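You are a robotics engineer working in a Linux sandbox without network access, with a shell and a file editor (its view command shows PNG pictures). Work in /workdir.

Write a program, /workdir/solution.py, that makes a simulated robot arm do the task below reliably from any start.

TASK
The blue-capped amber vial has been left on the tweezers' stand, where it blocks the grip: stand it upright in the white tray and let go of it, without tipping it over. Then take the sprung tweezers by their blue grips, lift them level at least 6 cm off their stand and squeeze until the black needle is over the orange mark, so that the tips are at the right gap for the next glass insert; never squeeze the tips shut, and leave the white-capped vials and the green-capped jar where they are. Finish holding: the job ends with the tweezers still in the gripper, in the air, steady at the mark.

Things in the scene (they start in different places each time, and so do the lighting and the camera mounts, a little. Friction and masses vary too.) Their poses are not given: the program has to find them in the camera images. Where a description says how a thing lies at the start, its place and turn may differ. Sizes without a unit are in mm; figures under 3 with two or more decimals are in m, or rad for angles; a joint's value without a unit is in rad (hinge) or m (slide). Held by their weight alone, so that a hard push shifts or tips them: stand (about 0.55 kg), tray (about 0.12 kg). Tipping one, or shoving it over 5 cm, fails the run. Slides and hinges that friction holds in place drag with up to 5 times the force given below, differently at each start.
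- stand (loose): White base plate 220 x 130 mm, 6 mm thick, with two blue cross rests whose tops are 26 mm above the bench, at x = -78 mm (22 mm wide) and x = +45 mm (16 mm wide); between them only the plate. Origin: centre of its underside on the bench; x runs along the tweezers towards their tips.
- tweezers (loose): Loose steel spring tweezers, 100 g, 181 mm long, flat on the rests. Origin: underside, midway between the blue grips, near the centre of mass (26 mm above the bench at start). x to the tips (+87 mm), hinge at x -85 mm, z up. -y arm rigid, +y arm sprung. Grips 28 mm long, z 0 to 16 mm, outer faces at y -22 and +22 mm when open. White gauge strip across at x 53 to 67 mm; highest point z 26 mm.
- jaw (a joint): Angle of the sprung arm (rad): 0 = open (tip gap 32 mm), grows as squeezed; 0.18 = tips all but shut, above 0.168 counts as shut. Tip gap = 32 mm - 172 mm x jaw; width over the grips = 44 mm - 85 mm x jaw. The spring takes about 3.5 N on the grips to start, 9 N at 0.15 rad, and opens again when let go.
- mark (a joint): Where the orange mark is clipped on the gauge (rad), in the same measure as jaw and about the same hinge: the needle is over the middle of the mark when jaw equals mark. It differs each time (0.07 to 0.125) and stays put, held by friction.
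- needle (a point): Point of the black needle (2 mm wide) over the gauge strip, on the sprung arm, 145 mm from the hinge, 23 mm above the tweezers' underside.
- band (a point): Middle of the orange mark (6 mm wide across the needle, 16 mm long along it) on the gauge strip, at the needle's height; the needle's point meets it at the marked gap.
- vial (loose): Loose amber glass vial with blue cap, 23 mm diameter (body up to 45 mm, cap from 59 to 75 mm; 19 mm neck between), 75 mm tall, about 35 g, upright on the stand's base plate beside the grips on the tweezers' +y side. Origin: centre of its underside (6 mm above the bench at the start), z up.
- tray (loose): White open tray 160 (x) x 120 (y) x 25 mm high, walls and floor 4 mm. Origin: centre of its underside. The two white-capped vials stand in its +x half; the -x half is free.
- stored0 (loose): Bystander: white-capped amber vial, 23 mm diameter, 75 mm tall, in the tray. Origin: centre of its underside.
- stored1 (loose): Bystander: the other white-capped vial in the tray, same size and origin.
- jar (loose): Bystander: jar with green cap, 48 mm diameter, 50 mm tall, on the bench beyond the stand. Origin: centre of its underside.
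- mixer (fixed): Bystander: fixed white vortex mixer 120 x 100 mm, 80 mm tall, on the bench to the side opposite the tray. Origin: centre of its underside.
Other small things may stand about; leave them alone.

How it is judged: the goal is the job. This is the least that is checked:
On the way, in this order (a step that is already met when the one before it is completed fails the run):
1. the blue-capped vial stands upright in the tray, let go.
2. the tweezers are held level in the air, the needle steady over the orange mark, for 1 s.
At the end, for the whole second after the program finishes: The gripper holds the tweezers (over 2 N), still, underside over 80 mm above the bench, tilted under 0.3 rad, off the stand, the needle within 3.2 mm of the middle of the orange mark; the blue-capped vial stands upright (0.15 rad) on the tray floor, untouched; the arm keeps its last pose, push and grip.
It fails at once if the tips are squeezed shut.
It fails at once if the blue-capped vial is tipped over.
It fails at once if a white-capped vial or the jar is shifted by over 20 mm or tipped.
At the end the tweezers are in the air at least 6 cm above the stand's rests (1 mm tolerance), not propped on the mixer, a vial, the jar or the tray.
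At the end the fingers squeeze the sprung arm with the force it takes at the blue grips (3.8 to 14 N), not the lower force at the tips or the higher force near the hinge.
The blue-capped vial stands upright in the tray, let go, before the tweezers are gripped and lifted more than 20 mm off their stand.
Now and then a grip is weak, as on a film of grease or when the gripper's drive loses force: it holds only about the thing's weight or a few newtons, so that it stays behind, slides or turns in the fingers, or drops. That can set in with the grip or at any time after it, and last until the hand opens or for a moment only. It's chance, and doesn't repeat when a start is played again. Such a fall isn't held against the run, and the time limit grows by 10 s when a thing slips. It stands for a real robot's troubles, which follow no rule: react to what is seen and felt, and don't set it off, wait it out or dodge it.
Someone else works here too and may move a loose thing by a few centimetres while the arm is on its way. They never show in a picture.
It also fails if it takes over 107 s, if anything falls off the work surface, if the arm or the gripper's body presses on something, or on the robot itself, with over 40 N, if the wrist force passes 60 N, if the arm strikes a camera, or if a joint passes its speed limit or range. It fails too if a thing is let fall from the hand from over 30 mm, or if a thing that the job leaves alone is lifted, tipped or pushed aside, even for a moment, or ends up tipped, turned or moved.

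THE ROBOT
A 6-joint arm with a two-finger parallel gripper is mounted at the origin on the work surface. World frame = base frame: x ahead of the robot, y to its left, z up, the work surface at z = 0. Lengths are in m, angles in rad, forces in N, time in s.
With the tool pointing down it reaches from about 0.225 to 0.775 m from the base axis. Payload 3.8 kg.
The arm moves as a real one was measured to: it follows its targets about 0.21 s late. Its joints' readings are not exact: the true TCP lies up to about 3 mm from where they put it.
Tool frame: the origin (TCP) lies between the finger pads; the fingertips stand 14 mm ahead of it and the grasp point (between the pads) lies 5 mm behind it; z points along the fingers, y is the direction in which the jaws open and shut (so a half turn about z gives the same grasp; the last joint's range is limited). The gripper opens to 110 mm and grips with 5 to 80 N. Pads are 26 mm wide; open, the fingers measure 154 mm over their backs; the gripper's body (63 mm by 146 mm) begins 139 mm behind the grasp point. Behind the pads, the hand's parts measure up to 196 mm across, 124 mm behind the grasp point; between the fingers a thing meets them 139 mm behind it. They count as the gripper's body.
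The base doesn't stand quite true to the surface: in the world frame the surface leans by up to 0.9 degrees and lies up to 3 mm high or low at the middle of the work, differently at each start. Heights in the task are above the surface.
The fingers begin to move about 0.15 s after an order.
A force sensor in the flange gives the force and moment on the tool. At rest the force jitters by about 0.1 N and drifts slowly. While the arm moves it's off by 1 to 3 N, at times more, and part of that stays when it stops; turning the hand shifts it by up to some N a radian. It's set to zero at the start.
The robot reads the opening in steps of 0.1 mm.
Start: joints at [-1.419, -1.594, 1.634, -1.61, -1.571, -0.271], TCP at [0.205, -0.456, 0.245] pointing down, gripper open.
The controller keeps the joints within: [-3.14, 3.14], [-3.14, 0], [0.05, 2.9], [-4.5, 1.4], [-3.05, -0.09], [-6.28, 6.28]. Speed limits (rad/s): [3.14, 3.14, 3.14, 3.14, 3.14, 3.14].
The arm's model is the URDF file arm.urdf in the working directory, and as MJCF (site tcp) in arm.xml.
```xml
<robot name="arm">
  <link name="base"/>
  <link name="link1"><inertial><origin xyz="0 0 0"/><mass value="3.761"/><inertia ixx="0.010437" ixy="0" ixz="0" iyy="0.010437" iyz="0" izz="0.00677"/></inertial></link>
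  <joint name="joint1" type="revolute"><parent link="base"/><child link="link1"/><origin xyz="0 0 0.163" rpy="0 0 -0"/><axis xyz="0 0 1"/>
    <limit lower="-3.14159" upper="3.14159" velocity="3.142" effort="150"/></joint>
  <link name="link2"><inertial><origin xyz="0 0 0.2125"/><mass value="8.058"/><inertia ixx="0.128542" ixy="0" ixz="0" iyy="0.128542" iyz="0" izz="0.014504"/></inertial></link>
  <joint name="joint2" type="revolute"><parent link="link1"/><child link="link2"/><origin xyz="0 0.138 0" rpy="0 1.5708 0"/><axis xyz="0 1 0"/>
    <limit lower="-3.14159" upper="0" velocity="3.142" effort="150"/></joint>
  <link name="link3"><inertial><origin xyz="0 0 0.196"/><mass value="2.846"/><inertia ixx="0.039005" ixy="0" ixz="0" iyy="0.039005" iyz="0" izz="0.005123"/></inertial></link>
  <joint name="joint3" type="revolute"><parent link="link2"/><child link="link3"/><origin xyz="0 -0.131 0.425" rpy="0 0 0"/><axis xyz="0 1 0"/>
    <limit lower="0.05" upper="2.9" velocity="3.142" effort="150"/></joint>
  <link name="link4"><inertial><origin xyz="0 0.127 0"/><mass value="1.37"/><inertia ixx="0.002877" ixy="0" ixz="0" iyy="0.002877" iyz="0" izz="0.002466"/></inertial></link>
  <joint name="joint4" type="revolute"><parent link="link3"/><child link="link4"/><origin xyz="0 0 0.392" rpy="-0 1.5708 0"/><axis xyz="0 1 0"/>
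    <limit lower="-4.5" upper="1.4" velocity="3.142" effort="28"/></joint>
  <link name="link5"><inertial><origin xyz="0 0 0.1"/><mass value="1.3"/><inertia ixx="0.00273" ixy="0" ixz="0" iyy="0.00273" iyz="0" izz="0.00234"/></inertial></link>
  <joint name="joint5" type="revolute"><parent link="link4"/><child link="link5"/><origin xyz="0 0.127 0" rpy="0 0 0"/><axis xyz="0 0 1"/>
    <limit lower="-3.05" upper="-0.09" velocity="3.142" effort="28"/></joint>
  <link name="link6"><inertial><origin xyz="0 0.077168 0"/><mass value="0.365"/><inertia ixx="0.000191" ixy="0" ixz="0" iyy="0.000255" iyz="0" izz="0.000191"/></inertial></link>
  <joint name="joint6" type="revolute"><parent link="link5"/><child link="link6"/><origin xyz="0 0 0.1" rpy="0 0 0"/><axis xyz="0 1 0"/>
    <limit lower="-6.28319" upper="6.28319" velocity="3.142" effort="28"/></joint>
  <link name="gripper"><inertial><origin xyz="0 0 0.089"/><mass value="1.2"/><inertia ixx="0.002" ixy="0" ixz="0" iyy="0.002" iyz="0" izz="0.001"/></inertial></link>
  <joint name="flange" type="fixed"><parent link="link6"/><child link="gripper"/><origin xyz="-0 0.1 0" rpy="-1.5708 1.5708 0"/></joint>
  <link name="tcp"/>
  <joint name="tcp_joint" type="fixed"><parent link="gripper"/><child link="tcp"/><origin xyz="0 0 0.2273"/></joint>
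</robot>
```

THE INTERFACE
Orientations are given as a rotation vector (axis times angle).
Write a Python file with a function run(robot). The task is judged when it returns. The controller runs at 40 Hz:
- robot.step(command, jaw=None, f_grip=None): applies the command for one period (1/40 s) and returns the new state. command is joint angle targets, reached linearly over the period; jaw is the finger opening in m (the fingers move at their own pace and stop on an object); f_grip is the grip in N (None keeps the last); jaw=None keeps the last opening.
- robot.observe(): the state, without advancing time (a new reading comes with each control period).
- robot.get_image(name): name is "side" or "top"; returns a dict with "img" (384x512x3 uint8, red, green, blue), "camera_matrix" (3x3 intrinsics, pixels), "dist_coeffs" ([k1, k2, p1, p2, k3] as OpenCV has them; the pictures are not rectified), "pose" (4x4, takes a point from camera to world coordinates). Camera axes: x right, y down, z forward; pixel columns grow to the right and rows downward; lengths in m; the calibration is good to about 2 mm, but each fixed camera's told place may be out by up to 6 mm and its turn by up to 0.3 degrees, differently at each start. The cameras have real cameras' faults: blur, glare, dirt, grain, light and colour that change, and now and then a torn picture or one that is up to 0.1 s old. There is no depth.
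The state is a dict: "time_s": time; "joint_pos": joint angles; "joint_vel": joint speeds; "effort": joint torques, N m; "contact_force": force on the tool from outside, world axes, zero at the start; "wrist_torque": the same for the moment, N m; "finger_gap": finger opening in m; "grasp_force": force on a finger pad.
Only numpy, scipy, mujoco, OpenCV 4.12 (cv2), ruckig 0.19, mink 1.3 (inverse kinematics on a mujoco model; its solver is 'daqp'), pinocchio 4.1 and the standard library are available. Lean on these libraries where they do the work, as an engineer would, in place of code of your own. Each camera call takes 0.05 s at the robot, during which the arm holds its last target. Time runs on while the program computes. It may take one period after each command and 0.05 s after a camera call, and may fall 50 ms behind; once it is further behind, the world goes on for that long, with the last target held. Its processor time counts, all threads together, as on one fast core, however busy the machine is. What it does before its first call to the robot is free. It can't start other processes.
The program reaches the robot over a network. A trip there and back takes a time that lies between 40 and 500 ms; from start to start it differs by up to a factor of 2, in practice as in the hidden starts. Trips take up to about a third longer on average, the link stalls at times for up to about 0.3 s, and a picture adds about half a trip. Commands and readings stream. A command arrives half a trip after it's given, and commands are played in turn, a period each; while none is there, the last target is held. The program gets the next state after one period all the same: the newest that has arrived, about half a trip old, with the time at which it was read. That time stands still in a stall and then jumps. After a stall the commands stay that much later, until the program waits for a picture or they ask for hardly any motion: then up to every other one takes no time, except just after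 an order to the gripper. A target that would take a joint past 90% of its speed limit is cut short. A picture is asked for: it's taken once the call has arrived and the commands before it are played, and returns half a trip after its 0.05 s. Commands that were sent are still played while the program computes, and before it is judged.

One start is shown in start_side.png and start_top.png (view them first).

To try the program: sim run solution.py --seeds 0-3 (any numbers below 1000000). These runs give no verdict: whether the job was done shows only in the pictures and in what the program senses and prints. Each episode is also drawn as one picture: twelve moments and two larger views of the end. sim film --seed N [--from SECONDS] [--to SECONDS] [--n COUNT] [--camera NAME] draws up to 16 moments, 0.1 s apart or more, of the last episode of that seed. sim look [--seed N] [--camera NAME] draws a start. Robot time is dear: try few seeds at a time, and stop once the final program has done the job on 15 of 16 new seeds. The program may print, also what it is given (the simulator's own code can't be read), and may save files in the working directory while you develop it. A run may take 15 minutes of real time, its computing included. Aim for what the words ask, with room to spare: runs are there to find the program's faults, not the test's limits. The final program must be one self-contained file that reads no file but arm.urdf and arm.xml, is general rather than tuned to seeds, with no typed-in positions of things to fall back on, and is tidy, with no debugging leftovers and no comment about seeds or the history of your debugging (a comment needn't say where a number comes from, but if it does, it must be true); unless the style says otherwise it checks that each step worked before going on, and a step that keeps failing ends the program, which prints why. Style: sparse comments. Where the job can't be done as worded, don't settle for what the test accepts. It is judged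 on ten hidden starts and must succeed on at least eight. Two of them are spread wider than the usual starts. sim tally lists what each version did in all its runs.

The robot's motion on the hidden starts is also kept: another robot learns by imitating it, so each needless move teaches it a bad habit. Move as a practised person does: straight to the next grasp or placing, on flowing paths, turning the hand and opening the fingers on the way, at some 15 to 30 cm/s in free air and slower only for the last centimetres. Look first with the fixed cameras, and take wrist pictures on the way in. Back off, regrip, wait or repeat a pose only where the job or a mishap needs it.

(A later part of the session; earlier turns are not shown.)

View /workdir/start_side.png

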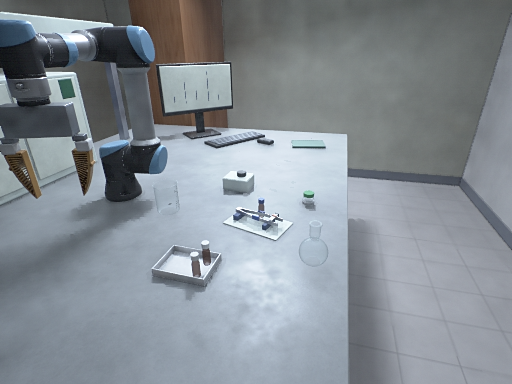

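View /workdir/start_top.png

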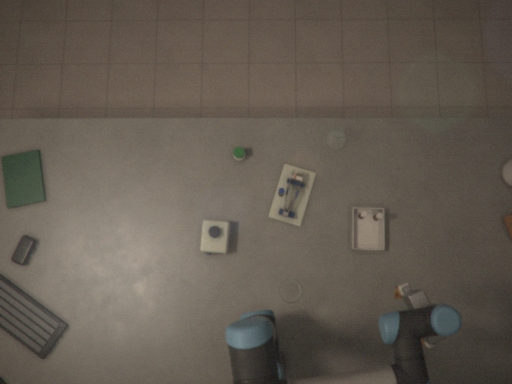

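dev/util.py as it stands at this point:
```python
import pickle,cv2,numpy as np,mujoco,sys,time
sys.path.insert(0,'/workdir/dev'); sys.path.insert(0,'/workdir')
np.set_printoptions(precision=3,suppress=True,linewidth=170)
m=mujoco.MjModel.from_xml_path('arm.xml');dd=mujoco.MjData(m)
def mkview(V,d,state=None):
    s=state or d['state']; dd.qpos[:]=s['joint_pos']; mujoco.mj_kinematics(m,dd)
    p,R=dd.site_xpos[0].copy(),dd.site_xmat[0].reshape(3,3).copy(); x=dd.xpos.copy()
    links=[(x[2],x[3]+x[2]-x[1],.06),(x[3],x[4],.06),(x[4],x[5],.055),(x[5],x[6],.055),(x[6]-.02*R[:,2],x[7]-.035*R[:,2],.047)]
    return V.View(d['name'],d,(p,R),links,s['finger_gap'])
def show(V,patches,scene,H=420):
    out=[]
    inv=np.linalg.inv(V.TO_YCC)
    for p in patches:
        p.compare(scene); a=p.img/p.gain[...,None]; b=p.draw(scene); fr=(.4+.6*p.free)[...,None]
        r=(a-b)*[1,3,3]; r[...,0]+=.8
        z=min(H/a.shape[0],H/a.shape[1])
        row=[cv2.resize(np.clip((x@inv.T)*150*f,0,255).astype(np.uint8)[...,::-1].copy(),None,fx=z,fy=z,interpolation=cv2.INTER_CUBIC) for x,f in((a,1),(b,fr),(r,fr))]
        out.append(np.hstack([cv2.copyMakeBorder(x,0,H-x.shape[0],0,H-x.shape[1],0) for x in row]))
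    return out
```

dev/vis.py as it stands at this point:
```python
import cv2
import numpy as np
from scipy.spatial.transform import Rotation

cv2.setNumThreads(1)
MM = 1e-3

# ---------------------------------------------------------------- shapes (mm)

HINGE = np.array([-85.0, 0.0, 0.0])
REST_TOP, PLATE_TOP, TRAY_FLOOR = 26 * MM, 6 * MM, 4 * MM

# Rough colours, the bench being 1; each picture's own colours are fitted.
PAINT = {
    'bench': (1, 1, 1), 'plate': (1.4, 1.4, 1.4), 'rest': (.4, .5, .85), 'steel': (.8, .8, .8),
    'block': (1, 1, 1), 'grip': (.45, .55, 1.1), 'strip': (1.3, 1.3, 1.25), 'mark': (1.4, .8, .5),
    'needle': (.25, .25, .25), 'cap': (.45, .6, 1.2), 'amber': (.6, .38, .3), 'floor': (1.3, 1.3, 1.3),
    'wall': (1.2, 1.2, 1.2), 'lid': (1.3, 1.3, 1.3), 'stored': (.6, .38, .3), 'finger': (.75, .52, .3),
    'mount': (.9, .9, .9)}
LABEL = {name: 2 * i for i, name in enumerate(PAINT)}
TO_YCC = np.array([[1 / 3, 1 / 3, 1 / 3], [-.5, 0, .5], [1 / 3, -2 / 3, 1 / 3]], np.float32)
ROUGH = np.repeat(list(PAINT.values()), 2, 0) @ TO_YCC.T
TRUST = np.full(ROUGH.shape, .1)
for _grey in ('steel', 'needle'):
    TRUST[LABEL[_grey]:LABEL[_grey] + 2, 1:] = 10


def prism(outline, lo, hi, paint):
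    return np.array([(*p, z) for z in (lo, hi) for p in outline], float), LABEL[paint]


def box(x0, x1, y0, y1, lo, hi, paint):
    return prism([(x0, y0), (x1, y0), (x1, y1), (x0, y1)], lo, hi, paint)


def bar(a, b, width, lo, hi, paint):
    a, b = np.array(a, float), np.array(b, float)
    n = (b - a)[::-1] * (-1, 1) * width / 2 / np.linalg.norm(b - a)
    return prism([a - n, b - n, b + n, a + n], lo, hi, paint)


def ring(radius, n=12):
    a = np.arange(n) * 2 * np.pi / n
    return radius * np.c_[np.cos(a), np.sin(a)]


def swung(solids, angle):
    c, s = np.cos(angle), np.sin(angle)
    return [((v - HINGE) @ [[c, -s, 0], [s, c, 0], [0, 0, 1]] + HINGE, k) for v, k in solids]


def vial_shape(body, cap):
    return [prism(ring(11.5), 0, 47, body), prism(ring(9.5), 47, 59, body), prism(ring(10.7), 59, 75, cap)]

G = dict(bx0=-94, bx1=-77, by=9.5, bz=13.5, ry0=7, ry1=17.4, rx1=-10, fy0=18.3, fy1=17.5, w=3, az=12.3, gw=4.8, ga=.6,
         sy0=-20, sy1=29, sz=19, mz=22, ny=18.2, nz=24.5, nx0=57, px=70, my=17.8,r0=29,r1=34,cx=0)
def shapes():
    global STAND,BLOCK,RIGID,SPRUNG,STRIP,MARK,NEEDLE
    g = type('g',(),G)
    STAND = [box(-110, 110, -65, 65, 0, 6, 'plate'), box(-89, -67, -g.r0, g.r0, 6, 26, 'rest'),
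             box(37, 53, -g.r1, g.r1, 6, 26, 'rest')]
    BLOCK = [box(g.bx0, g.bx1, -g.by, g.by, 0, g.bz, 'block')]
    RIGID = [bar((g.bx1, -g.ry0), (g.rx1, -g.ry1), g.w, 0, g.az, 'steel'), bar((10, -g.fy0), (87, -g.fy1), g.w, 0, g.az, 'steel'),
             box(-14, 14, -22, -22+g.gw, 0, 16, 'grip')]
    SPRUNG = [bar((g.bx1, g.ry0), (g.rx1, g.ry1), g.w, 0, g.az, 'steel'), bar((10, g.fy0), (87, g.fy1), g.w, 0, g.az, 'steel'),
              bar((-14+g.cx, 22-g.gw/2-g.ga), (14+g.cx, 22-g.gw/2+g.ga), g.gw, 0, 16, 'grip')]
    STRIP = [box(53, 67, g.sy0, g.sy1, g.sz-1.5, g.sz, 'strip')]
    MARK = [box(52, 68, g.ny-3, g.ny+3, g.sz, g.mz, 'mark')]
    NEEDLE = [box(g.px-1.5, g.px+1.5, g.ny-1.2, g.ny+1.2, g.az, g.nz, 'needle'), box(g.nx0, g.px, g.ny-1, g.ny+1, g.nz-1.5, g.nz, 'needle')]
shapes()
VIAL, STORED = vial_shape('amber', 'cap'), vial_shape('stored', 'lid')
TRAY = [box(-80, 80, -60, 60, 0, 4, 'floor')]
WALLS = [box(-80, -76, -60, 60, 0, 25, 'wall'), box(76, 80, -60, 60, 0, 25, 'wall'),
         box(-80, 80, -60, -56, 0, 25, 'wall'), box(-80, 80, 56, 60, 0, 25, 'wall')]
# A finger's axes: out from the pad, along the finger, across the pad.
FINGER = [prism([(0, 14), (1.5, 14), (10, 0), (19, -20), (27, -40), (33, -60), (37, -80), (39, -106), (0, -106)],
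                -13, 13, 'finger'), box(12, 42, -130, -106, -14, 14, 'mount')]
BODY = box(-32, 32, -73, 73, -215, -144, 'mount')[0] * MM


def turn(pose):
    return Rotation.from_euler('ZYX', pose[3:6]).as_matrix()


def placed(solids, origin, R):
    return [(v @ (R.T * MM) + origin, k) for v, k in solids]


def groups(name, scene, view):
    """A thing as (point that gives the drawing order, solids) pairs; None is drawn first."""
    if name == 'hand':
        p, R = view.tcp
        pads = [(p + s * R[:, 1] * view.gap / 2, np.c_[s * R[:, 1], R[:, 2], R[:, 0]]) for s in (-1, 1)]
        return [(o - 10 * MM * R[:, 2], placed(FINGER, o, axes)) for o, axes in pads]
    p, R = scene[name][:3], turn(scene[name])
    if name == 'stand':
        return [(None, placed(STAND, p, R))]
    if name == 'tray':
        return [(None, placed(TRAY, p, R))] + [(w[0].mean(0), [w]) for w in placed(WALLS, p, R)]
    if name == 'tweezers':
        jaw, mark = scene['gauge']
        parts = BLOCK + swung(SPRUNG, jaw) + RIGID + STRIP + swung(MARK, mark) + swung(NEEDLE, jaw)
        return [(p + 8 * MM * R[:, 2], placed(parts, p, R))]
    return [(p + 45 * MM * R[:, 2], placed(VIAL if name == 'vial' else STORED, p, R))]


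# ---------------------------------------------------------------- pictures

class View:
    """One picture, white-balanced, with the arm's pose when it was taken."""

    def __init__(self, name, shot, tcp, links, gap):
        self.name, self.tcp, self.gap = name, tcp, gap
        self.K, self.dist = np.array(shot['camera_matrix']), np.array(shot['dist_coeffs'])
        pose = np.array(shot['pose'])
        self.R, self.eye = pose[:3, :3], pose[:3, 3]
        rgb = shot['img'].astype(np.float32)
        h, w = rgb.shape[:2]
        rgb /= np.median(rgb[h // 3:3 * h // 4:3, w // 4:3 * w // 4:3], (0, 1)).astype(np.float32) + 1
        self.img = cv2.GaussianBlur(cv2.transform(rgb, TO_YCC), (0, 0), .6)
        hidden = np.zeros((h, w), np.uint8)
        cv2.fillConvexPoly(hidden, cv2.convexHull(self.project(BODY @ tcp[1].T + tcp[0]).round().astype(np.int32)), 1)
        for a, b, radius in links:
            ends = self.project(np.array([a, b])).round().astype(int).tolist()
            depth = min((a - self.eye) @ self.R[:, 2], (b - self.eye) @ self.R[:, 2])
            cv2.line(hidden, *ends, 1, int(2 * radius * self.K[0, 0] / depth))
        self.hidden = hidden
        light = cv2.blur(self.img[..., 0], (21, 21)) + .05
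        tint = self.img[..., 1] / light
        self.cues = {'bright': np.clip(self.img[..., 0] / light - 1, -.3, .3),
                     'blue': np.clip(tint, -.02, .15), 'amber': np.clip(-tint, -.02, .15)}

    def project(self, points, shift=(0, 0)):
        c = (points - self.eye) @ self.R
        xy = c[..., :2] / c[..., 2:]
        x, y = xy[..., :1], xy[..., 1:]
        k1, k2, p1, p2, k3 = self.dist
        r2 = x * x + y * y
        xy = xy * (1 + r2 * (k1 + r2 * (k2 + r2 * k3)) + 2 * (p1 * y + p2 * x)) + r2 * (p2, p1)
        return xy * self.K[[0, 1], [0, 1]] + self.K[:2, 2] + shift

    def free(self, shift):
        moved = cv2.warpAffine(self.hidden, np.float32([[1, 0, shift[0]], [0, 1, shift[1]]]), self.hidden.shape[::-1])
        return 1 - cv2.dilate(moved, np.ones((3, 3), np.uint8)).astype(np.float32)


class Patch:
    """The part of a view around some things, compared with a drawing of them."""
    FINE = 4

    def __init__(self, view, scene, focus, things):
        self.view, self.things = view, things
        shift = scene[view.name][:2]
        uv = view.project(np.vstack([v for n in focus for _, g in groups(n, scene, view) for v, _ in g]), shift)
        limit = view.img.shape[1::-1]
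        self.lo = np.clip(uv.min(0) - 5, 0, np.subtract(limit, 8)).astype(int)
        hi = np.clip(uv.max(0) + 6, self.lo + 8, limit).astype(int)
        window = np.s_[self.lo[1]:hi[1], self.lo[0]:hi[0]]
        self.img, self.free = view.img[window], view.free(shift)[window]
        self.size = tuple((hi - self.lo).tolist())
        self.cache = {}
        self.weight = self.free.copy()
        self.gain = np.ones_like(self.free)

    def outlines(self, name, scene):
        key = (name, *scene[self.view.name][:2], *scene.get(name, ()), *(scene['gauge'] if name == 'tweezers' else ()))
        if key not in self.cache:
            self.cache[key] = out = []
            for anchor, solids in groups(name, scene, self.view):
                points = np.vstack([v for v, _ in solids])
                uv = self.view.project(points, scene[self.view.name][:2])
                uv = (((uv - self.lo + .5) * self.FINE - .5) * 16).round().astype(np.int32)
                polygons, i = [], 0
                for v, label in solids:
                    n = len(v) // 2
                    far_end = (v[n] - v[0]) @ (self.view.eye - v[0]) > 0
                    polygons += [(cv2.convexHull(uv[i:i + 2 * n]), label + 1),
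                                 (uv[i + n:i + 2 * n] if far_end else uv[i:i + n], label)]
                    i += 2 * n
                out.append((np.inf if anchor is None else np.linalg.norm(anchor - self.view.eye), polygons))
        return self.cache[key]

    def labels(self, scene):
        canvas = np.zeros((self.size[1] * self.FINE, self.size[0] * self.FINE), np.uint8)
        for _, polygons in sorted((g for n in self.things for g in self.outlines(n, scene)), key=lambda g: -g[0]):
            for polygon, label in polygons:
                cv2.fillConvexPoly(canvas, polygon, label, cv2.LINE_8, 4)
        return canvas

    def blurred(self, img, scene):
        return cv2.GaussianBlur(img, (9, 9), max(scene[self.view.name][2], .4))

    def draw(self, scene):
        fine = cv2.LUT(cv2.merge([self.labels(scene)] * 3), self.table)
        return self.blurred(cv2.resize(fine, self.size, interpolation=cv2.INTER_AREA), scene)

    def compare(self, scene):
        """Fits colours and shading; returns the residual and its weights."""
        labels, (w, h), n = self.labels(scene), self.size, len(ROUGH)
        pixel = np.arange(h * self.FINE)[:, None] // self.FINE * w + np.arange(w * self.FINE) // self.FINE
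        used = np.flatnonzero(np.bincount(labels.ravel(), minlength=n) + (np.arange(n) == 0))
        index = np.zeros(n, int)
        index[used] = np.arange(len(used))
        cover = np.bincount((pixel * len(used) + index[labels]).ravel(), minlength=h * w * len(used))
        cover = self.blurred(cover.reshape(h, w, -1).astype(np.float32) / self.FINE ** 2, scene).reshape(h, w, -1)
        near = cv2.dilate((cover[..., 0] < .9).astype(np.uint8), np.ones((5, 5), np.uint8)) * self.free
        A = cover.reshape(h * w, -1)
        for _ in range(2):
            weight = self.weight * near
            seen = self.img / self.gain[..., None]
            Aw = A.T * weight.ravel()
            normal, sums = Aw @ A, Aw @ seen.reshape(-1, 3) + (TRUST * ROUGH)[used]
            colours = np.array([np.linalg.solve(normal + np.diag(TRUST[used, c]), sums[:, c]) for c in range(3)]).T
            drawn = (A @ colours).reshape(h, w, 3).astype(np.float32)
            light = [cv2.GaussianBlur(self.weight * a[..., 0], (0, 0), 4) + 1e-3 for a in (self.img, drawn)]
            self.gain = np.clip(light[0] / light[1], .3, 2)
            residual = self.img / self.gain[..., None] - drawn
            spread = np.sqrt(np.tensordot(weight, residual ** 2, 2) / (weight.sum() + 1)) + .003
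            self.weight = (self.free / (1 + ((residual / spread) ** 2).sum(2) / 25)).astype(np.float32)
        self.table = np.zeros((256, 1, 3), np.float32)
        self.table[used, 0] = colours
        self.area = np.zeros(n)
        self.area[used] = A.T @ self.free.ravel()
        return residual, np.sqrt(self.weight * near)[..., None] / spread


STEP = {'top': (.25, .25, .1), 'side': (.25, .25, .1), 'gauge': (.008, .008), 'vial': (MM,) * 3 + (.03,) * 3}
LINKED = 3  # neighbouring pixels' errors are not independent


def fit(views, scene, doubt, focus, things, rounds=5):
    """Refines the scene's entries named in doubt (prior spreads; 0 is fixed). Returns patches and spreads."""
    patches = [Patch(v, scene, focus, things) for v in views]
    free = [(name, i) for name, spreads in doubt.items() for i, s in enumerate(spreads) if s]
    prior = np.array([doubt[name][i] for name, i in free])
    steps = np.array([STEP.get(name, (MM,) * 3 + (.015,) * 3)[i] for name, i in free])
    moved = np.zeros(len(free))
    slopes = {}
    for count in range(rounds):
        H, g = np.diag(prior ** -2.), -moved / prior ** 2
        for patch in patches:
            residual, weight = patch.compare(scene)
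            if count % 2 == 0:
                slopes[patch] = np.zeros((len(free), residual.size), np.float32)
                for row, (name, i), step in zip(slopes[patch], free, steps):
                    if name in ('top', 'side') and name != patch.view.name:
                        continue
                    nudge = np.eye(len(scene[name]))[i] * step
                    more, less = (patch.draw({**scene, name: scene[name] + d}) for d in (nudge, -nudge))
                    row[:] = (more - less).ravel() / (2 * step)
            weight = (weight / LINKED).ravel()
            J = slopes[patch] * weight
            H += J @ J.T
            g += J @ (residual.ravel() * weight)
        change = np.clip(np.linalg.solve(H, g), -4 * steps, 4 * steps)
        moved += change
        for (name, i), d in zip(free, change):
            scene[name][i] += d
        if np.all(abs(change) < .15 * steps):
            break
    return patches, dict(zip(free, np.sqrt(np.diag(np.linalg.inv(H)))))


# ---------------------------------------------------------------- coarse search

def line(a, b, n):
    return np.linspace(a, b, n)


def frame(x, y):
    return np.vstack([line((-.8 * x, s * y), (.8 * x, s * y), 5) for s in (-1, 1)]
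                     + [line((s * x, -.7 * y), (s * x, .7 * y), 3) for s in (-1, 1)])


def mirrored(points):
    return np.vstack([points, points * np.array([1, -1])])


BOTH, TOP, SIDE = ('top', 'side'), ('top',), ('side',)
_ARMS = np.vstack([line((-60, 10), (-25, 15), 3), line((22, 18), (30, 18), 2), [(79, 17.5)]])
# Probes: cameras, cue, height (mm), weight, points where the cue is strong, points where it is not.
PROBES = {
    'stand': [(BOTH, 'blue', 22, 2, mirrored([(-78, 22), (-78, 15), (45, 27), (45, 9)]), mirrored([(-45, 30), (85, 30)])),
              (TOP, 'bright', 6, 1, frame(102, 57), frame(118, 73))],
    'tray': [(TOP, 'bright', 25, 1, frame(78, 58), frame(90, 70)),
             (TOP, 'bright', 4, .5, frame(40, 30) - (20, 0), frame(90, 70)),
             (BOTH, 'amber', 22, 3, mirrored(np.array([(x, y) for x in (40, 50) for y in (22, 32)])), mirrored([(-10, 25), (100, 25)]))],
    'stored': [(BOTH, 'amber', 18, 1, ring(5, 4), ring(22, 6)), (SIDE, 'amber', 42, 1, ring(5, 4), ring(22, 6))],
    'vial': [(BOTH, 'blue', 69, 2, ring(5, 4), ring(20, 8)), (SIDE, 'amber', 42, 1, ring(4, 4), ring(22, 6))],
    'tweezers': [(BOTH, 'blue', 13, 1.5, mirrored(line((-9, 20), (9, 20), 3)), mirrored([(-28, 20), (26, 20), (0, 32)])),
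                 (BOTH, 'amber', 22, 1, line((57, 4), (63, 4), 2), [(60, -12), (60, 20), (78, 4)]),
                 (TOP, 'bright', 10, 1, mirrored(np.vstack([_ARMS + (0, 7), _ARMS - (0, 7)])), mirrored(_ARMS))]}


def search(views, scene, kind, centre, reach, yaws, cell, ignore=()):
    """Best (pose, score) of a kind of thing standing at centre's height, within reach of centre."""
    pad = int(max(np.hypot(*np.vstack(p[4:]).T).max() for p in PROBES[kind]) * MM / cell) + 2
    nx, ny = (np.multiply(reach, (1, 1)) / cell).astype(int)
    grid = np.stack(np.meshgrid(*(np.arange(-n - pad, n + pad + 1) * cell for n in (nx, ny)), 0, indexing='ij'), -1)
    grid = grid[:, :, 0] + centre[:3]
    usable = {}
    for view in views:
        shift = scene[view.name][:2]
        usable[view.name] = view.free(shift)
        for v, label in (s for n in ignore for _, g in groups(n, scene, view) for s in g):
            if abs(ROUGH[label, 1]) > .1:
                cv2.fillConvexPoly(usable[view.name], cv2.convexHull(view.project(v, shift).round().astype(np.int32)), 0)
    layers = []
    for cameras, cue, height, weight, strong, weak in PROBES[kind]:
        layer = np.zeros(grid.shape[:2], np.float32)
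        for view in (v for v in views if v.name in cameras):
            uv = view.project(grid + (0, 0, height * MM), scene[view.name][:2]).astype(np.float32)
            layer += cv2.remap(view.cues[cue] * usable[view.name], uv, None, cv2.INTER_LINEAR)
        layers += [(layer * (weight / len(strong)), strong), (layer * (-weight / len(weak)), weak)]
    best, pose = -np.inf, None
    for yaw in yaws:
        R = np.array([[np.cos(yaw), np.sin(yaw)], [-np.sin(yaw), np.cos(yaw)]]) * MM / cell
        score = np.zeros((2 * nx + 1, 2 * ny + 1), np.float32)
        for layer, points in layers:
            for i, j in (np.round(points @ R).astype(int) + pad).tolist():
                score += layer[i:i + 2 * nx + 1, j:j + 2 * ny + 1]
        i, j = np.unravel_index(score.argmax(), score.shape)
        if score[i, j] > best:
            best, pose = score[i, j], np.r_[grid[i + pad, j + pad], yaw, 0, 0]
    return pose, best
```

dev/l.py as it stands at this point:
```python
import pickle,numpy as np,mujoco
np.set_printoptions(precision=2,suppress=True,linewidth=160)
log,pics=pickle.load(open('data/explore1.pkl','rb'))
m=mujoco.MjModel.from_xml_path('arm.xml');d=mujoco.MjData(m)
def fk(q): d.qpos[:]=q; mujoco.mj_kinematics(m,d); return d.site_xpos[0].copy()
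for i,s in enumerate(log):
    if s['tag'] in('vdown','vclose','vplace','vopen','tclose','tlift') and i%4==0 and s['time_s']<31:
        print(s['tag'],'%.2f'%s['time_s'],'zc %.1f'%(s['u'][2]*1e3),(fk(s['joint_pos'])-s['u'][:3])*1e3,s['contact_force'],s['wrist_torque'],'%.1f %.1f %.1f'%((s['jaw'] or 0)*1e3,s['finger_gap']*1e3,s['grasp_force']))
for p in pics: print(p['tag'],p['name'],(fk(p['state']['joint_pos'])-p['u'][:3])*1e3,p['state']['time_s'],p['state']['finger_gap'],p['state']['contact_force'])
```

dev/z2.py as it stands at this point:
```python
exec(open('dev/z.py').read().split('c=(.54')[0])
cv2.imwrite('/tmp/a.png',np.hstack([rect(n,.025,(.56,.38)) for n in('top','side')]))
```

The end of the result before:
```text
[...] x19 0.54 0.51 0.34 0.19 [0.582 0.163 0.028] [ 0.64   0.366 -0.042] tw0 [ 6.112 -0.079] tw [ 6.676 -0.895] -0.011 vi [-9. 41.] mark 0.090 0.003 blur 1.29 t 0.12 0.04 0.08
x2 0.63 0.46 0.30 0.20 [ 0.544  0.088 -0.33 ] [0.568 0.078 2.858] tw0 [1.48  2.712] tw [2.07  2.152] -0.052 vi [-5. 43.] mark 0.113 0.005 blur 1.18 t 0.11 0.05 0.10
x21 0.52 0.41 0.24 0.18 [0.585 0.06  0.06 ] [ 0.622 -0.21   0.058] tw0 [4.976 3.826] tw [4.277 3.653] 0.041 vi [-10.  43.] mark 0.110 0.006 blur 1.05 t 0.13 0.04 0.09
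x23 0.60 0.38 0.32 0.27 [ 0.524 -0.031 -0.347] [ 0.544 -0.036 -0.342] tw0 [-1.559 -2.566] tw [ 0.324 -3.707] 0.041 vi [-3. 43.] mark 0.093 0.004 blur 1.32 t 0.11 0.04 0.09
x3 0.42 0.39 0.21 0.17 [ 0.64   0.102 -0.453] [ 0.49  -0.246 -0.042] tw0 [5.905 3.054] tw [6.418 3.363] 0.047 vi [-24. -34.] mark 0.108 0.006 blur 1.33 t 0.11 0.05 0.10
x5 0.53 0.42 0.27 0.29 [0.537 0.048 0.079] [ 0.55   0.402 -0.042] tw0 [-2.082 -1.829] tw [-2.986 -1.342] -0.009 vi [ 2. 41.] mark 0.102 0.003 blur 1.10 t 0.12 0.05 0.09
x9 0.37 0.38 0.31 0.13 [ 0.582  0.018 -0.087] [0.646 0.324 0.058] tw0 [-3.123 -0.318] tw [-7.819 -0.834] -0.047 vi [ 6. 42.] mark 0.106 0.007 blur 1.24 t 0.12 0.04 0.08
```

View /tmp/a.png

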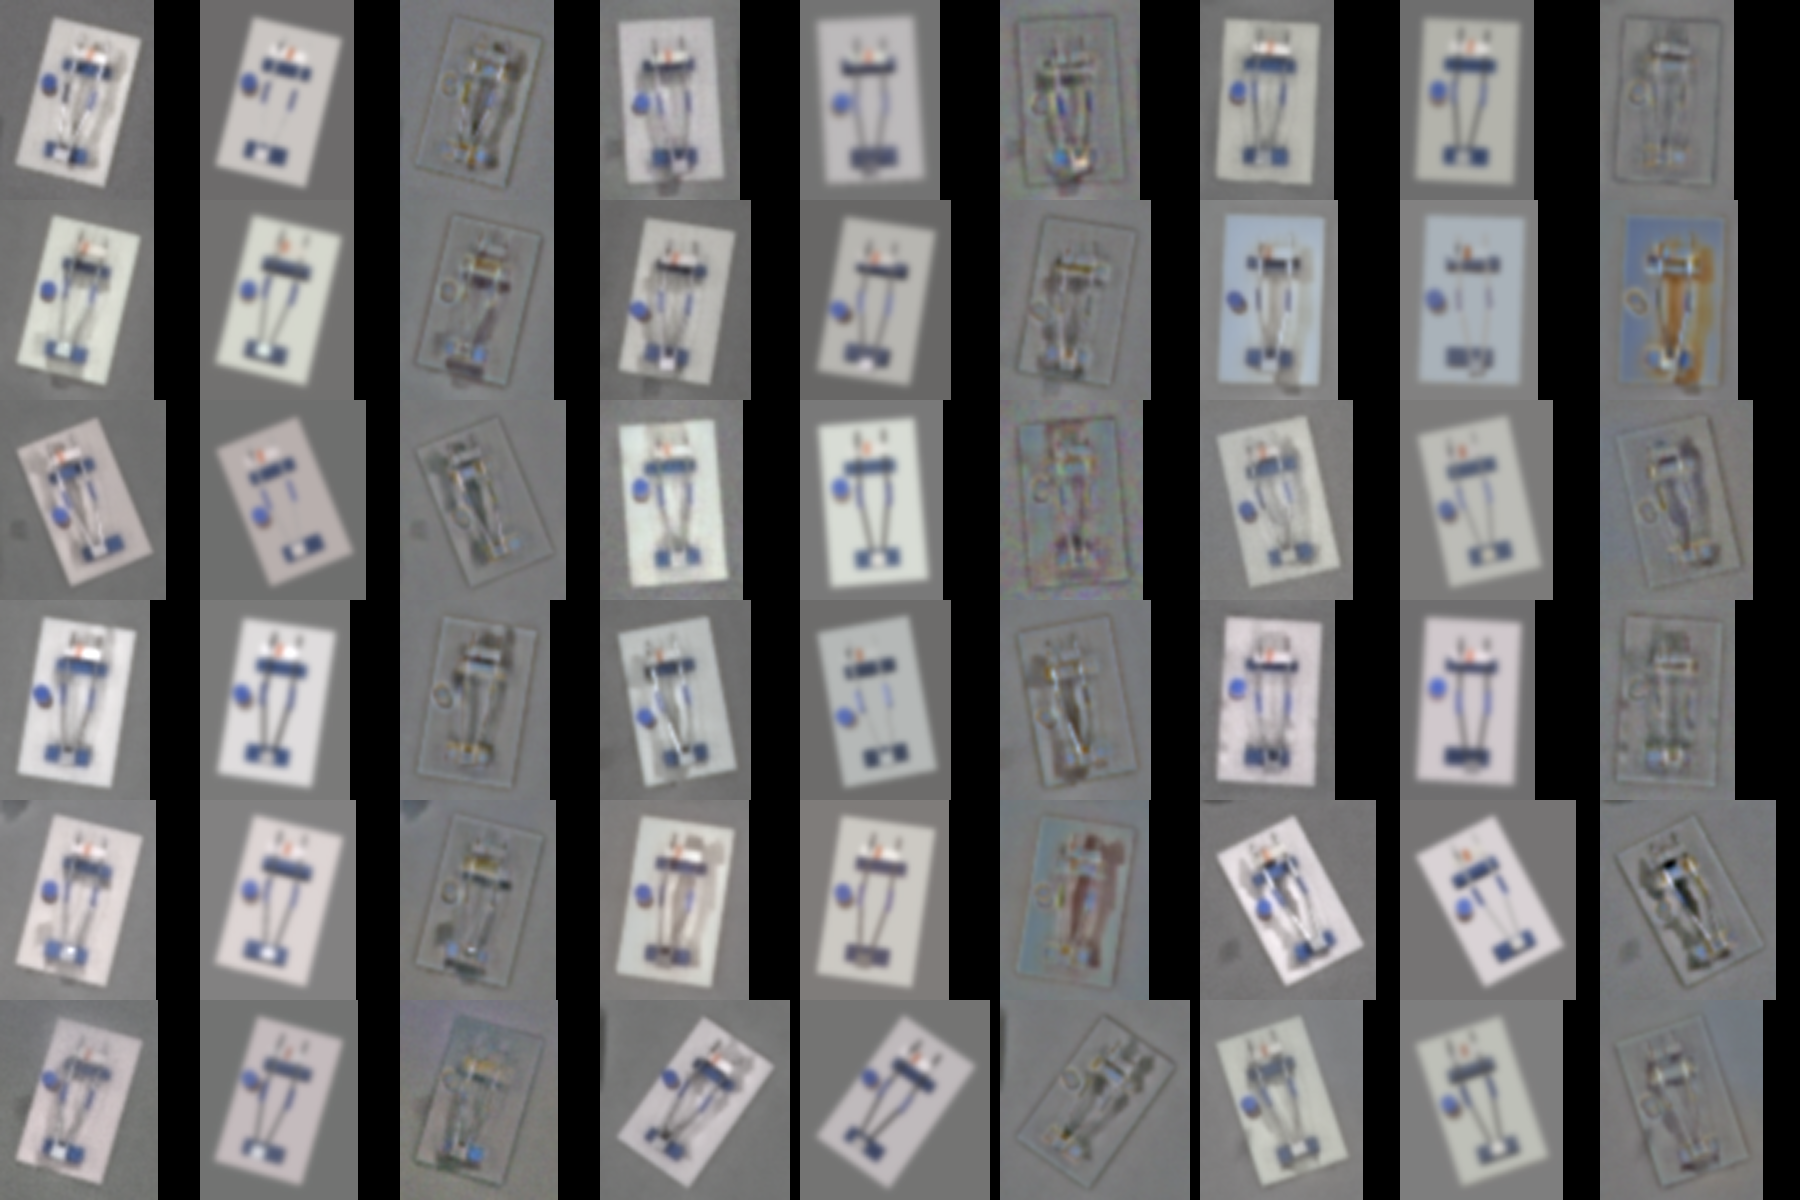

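```bash
cd /workdir; python - <<'E'
s=open('dev/vis.py').read()
s=s.replace("""        rgb /= np.median(rgb[h // 3:3 * h // 4:3, w // 4:3 * w // 4:3], (0, 1)).astype(np.float32) + 1
""","""        grey = np.median(rgb[h // 3:3 * h // 4:3, w // 4:3 * w // 4:3], (0, 1)).astype(np.float32) + 1
        rgb = np.minimum(rgb / grey, 255 / grey.max())
""")
s=s.replace("def search(views, scene, kind, centre, reach, yaws, cell, ignore=()):","def search(views, scene, kind, centre, reach, yaws, cell, ignore=(), avoid=None):")
s=s.replace("""    best, pose = -np.inf, None
    for yaw in yaws:
        R = np.array([[np.cos(yaw), np.sin(yaw)], [-np.sin(yaw), np.cos(yaw)]]) * MM / cell
        score = np.zeros((2 * nx + 1, 2 * ny + 1), np.float32)
""","""    base = np.zeros((2 * nx + 1, 2 * ny + 1), np.float32)
    if avoid:
        base -= np.linalg.norm(grid[pad:-pad, pad:-pad, :2] - avoid[0][:2], axis=2) < avoid[1]
    best, pose = -np.inf, None
    for yaw in yaws:
        R = np.array([[np.cos(yaw), np.sin(yaw)], [-np.sin(yaw), np.cos(yaw)]]) * MM / cell
        score = base.copy()
""")
s+='''

def align(view, scene):
    """Whole-pixel shift that lays the drawn fingers on the orange ones in the picture."""
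    mask = np.zeros_like(view.hidden)
    for _, solids in groups('hand', scene, view):
        cv2.fillConvexPoly(mask, cv2.convexHull(view.project(solids[0][0]).round().astype(np.int32)), 1)
    mask &= 1 - view.hidden
    if mask.sum() < 20:
        return
    rim = cv2.dilate(mask, np.ones((5, 5), np.uint8)) - mask
    x, y, w, h = cv2.boundingRect(mask | rim)
    template = (mask / mask.sum() - rim / rim.sum()).astype(np.float32)[y:y + h, x:x + w]
    cue = np.pad(view.cues['amber'], 5)[y:y + h + 10, x:x + w + 10]
    scene[view.name][:2] = np.subtract(cv2.minMaxLoc(cv2.matchTemplate(cue, template, cv2.TM_CCORR))[3], 5)
'''
open('dev/vis.py','w').write(s)
E
cat > dev/t2.py <<'E'
from util import *
import vis as V, glob
log,pics=pickle.load(open('data/explore1.pkl','rb'))
S={}
for d in pics: S.setdefault((d['tag'],d['name']),d)
ims=[]
for t in 'start m1 vialhover vialdown trayhover twhover twdown twup'.split():
    vs=[mkview(V,S[t,n]) for n in('top','side')]; sc={'top':np.array([0,0,1.25]),'side':np.array([0,0,.7])}
    t0=time.time()
    for v in vs: V.align(v,sc)
    a=sc['top'].copy(),sc['side'].copy()
    ps,sd=V.fit(vs,sc,{'top':(2,2,0),'side':(2,2,0)},['hand'],['hand'],5)
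    print(t,a[0],a[1],sc['top'],sc['side'],np.array(list(sd.values())),time.time()-t0)
    ims.append(np.hstack(show(V,ps,sc,220)))
    if t in('vialhover','twhover','vialdown','twdown'):
        st,s1=V.search(vs,sc,'stand',np.array([.55,0.05,0]),.07,np.arange(-.5,.5,.05),.004,['hand']); sc['stand']=st
        ps,_=V.fit(vs,sc,{'stand':(.01,.01,.003,.1,0,0)},['stand'],['stand','hand'],3)
        th=['stand','tweezers']
        if 'vial' in t:
            vi,s3=V.search(vs,sc,'vial',st+[0,0,.006,0,0,0],.12,[0],.002,['stand','hand']); sc['vial']=vi; th+=['vial']
        tw,s4=V.search(vs,sc,'tweezers',st+[0,0,.026,0,0,0],.05,st[3]+np.arange(-.5,.5,.04),.002,['hand']+th[::2]); sc['tweezers']=tw; sc['gauge']=np.array([0,.0975])
        D={'stand':(.01,.01,.003,.1,0,0),'tweezers':(.005,.005,.003,.1,0,0),'gauge':(0,.02)}
        if 'vial' in t: D['vial']=(.005,.005,.003,0,0,0)
        ps,sd=V.fit(vs,sc,D,th,th+['hand'],6)
        print('   ',s1,s3,s4,{k:sc[k][:4]*1e3 for k in D},time.time()-t0)
cv2.imwrite('/tmp/a.png',np.vstack(ims))
E
export OMP_NUM_THREADS=1 OPENBLAS_NUM_THREADS=1; python dev/t2.py
```

View /tmp/a.png

```text
start [-5.    5.    1.25] [1.  0.  0.7] [-6.121  2.97   1.25 ] [ 0.164 -0.524  0.7  ] [0.162 0.203 0.053 0.082] 0.1180107593536377
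m1 [-3.    4.    1.25] [1.  1.  0.7] [-3.493  2.463  1.25 ] [0.035 0.217 0.7  ] [0.07  0.124 0.094 0.106] 0.08110666275024414
vialhover [-3.    4.    1.25] [0.  0.  0.7] [-2.502  2.22   1.25 ] [0.147 0.037 0.7  ] [0.225 0.204 0.071 0.102] 0.07235455513000488
    0.5228267 0.5613551 0.3043719 {'stand': array([545.042,  38.334,  -3.026,  73.498]), 'tweezers': array([542.432,  36.993,  22.702,  49.096]), 'gauge': array([ 0.   , 93.484]), 'vial': array([543.093,  79.153,   4.469,   0.   ])} 0.4772636890411377
vialdown [-2.    4.    1.25] [1.  1.  0.7] [-2.707  2.07   1.25 ] [0.313 0.29  0.7  ] [0.231 0.186 0.081 0.124] 0.06353354454040527
    0.50871766 0.23651382 0.33080384 {'stand': array([544.59 ,  37.884,  -4.053,  71.035]), 'tweezers': array([541.489,  37.174,  23.284,  46.805]), 'gauge': array([ 0.   , 98.858]), 'vial': array([543.106,  78.534,   3.237,   0.   ])} 0.4566521644592285
trayhover [-3.    4.    1.25] [1.  1.  0.7] [-2.696  2.436  1.25 ] [0.551 0.292 0.7  ] [0.212 0.162 0.12  0.186] 0.05692720413208008
twhover [-3.    4.    1.25] [0.  0.  0.7] [-3.042  2.475  1.25 ] [0.181 0.077 0.7  ] [0.231 0.205 0.067 0.096] 0.06564927101135254
    0.44099036 0.23651382 0.49745396 {'stand': array([545.737,  36.694,  -4.446,  67.68 ]), 'tweezers': array([543.253,  35.597,  23.26 ,  28.601]), 'gauge': array([ 0.   , 93.071])} 0.3116610050201416
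twdown [-2.    4.    1.25] [0.  0.  0.7] [-2.395  2.337  1.25 ] [-0.    -0.022  0.7  ] [0.266 0.213 0.088 0.129] 0.060814619064331055
    0.3852863 0.23651382 0.2522817 {'stand': array([545.345,  39.085,  -5.837,  67.845]), 'tweezers': array([542.522,  38.418,  21.118,  44.309]), 'gauge': array([ 0.   , 99.836])} 0.3680119514465332
twup [-3.    4.    1.25] [0.  0.  0.7] [-2.712  2.673  1.25 ] [-0.002  0.067  0.7  ] [0.335 0.233 0.093 0.142] 0.05875134468078613
```

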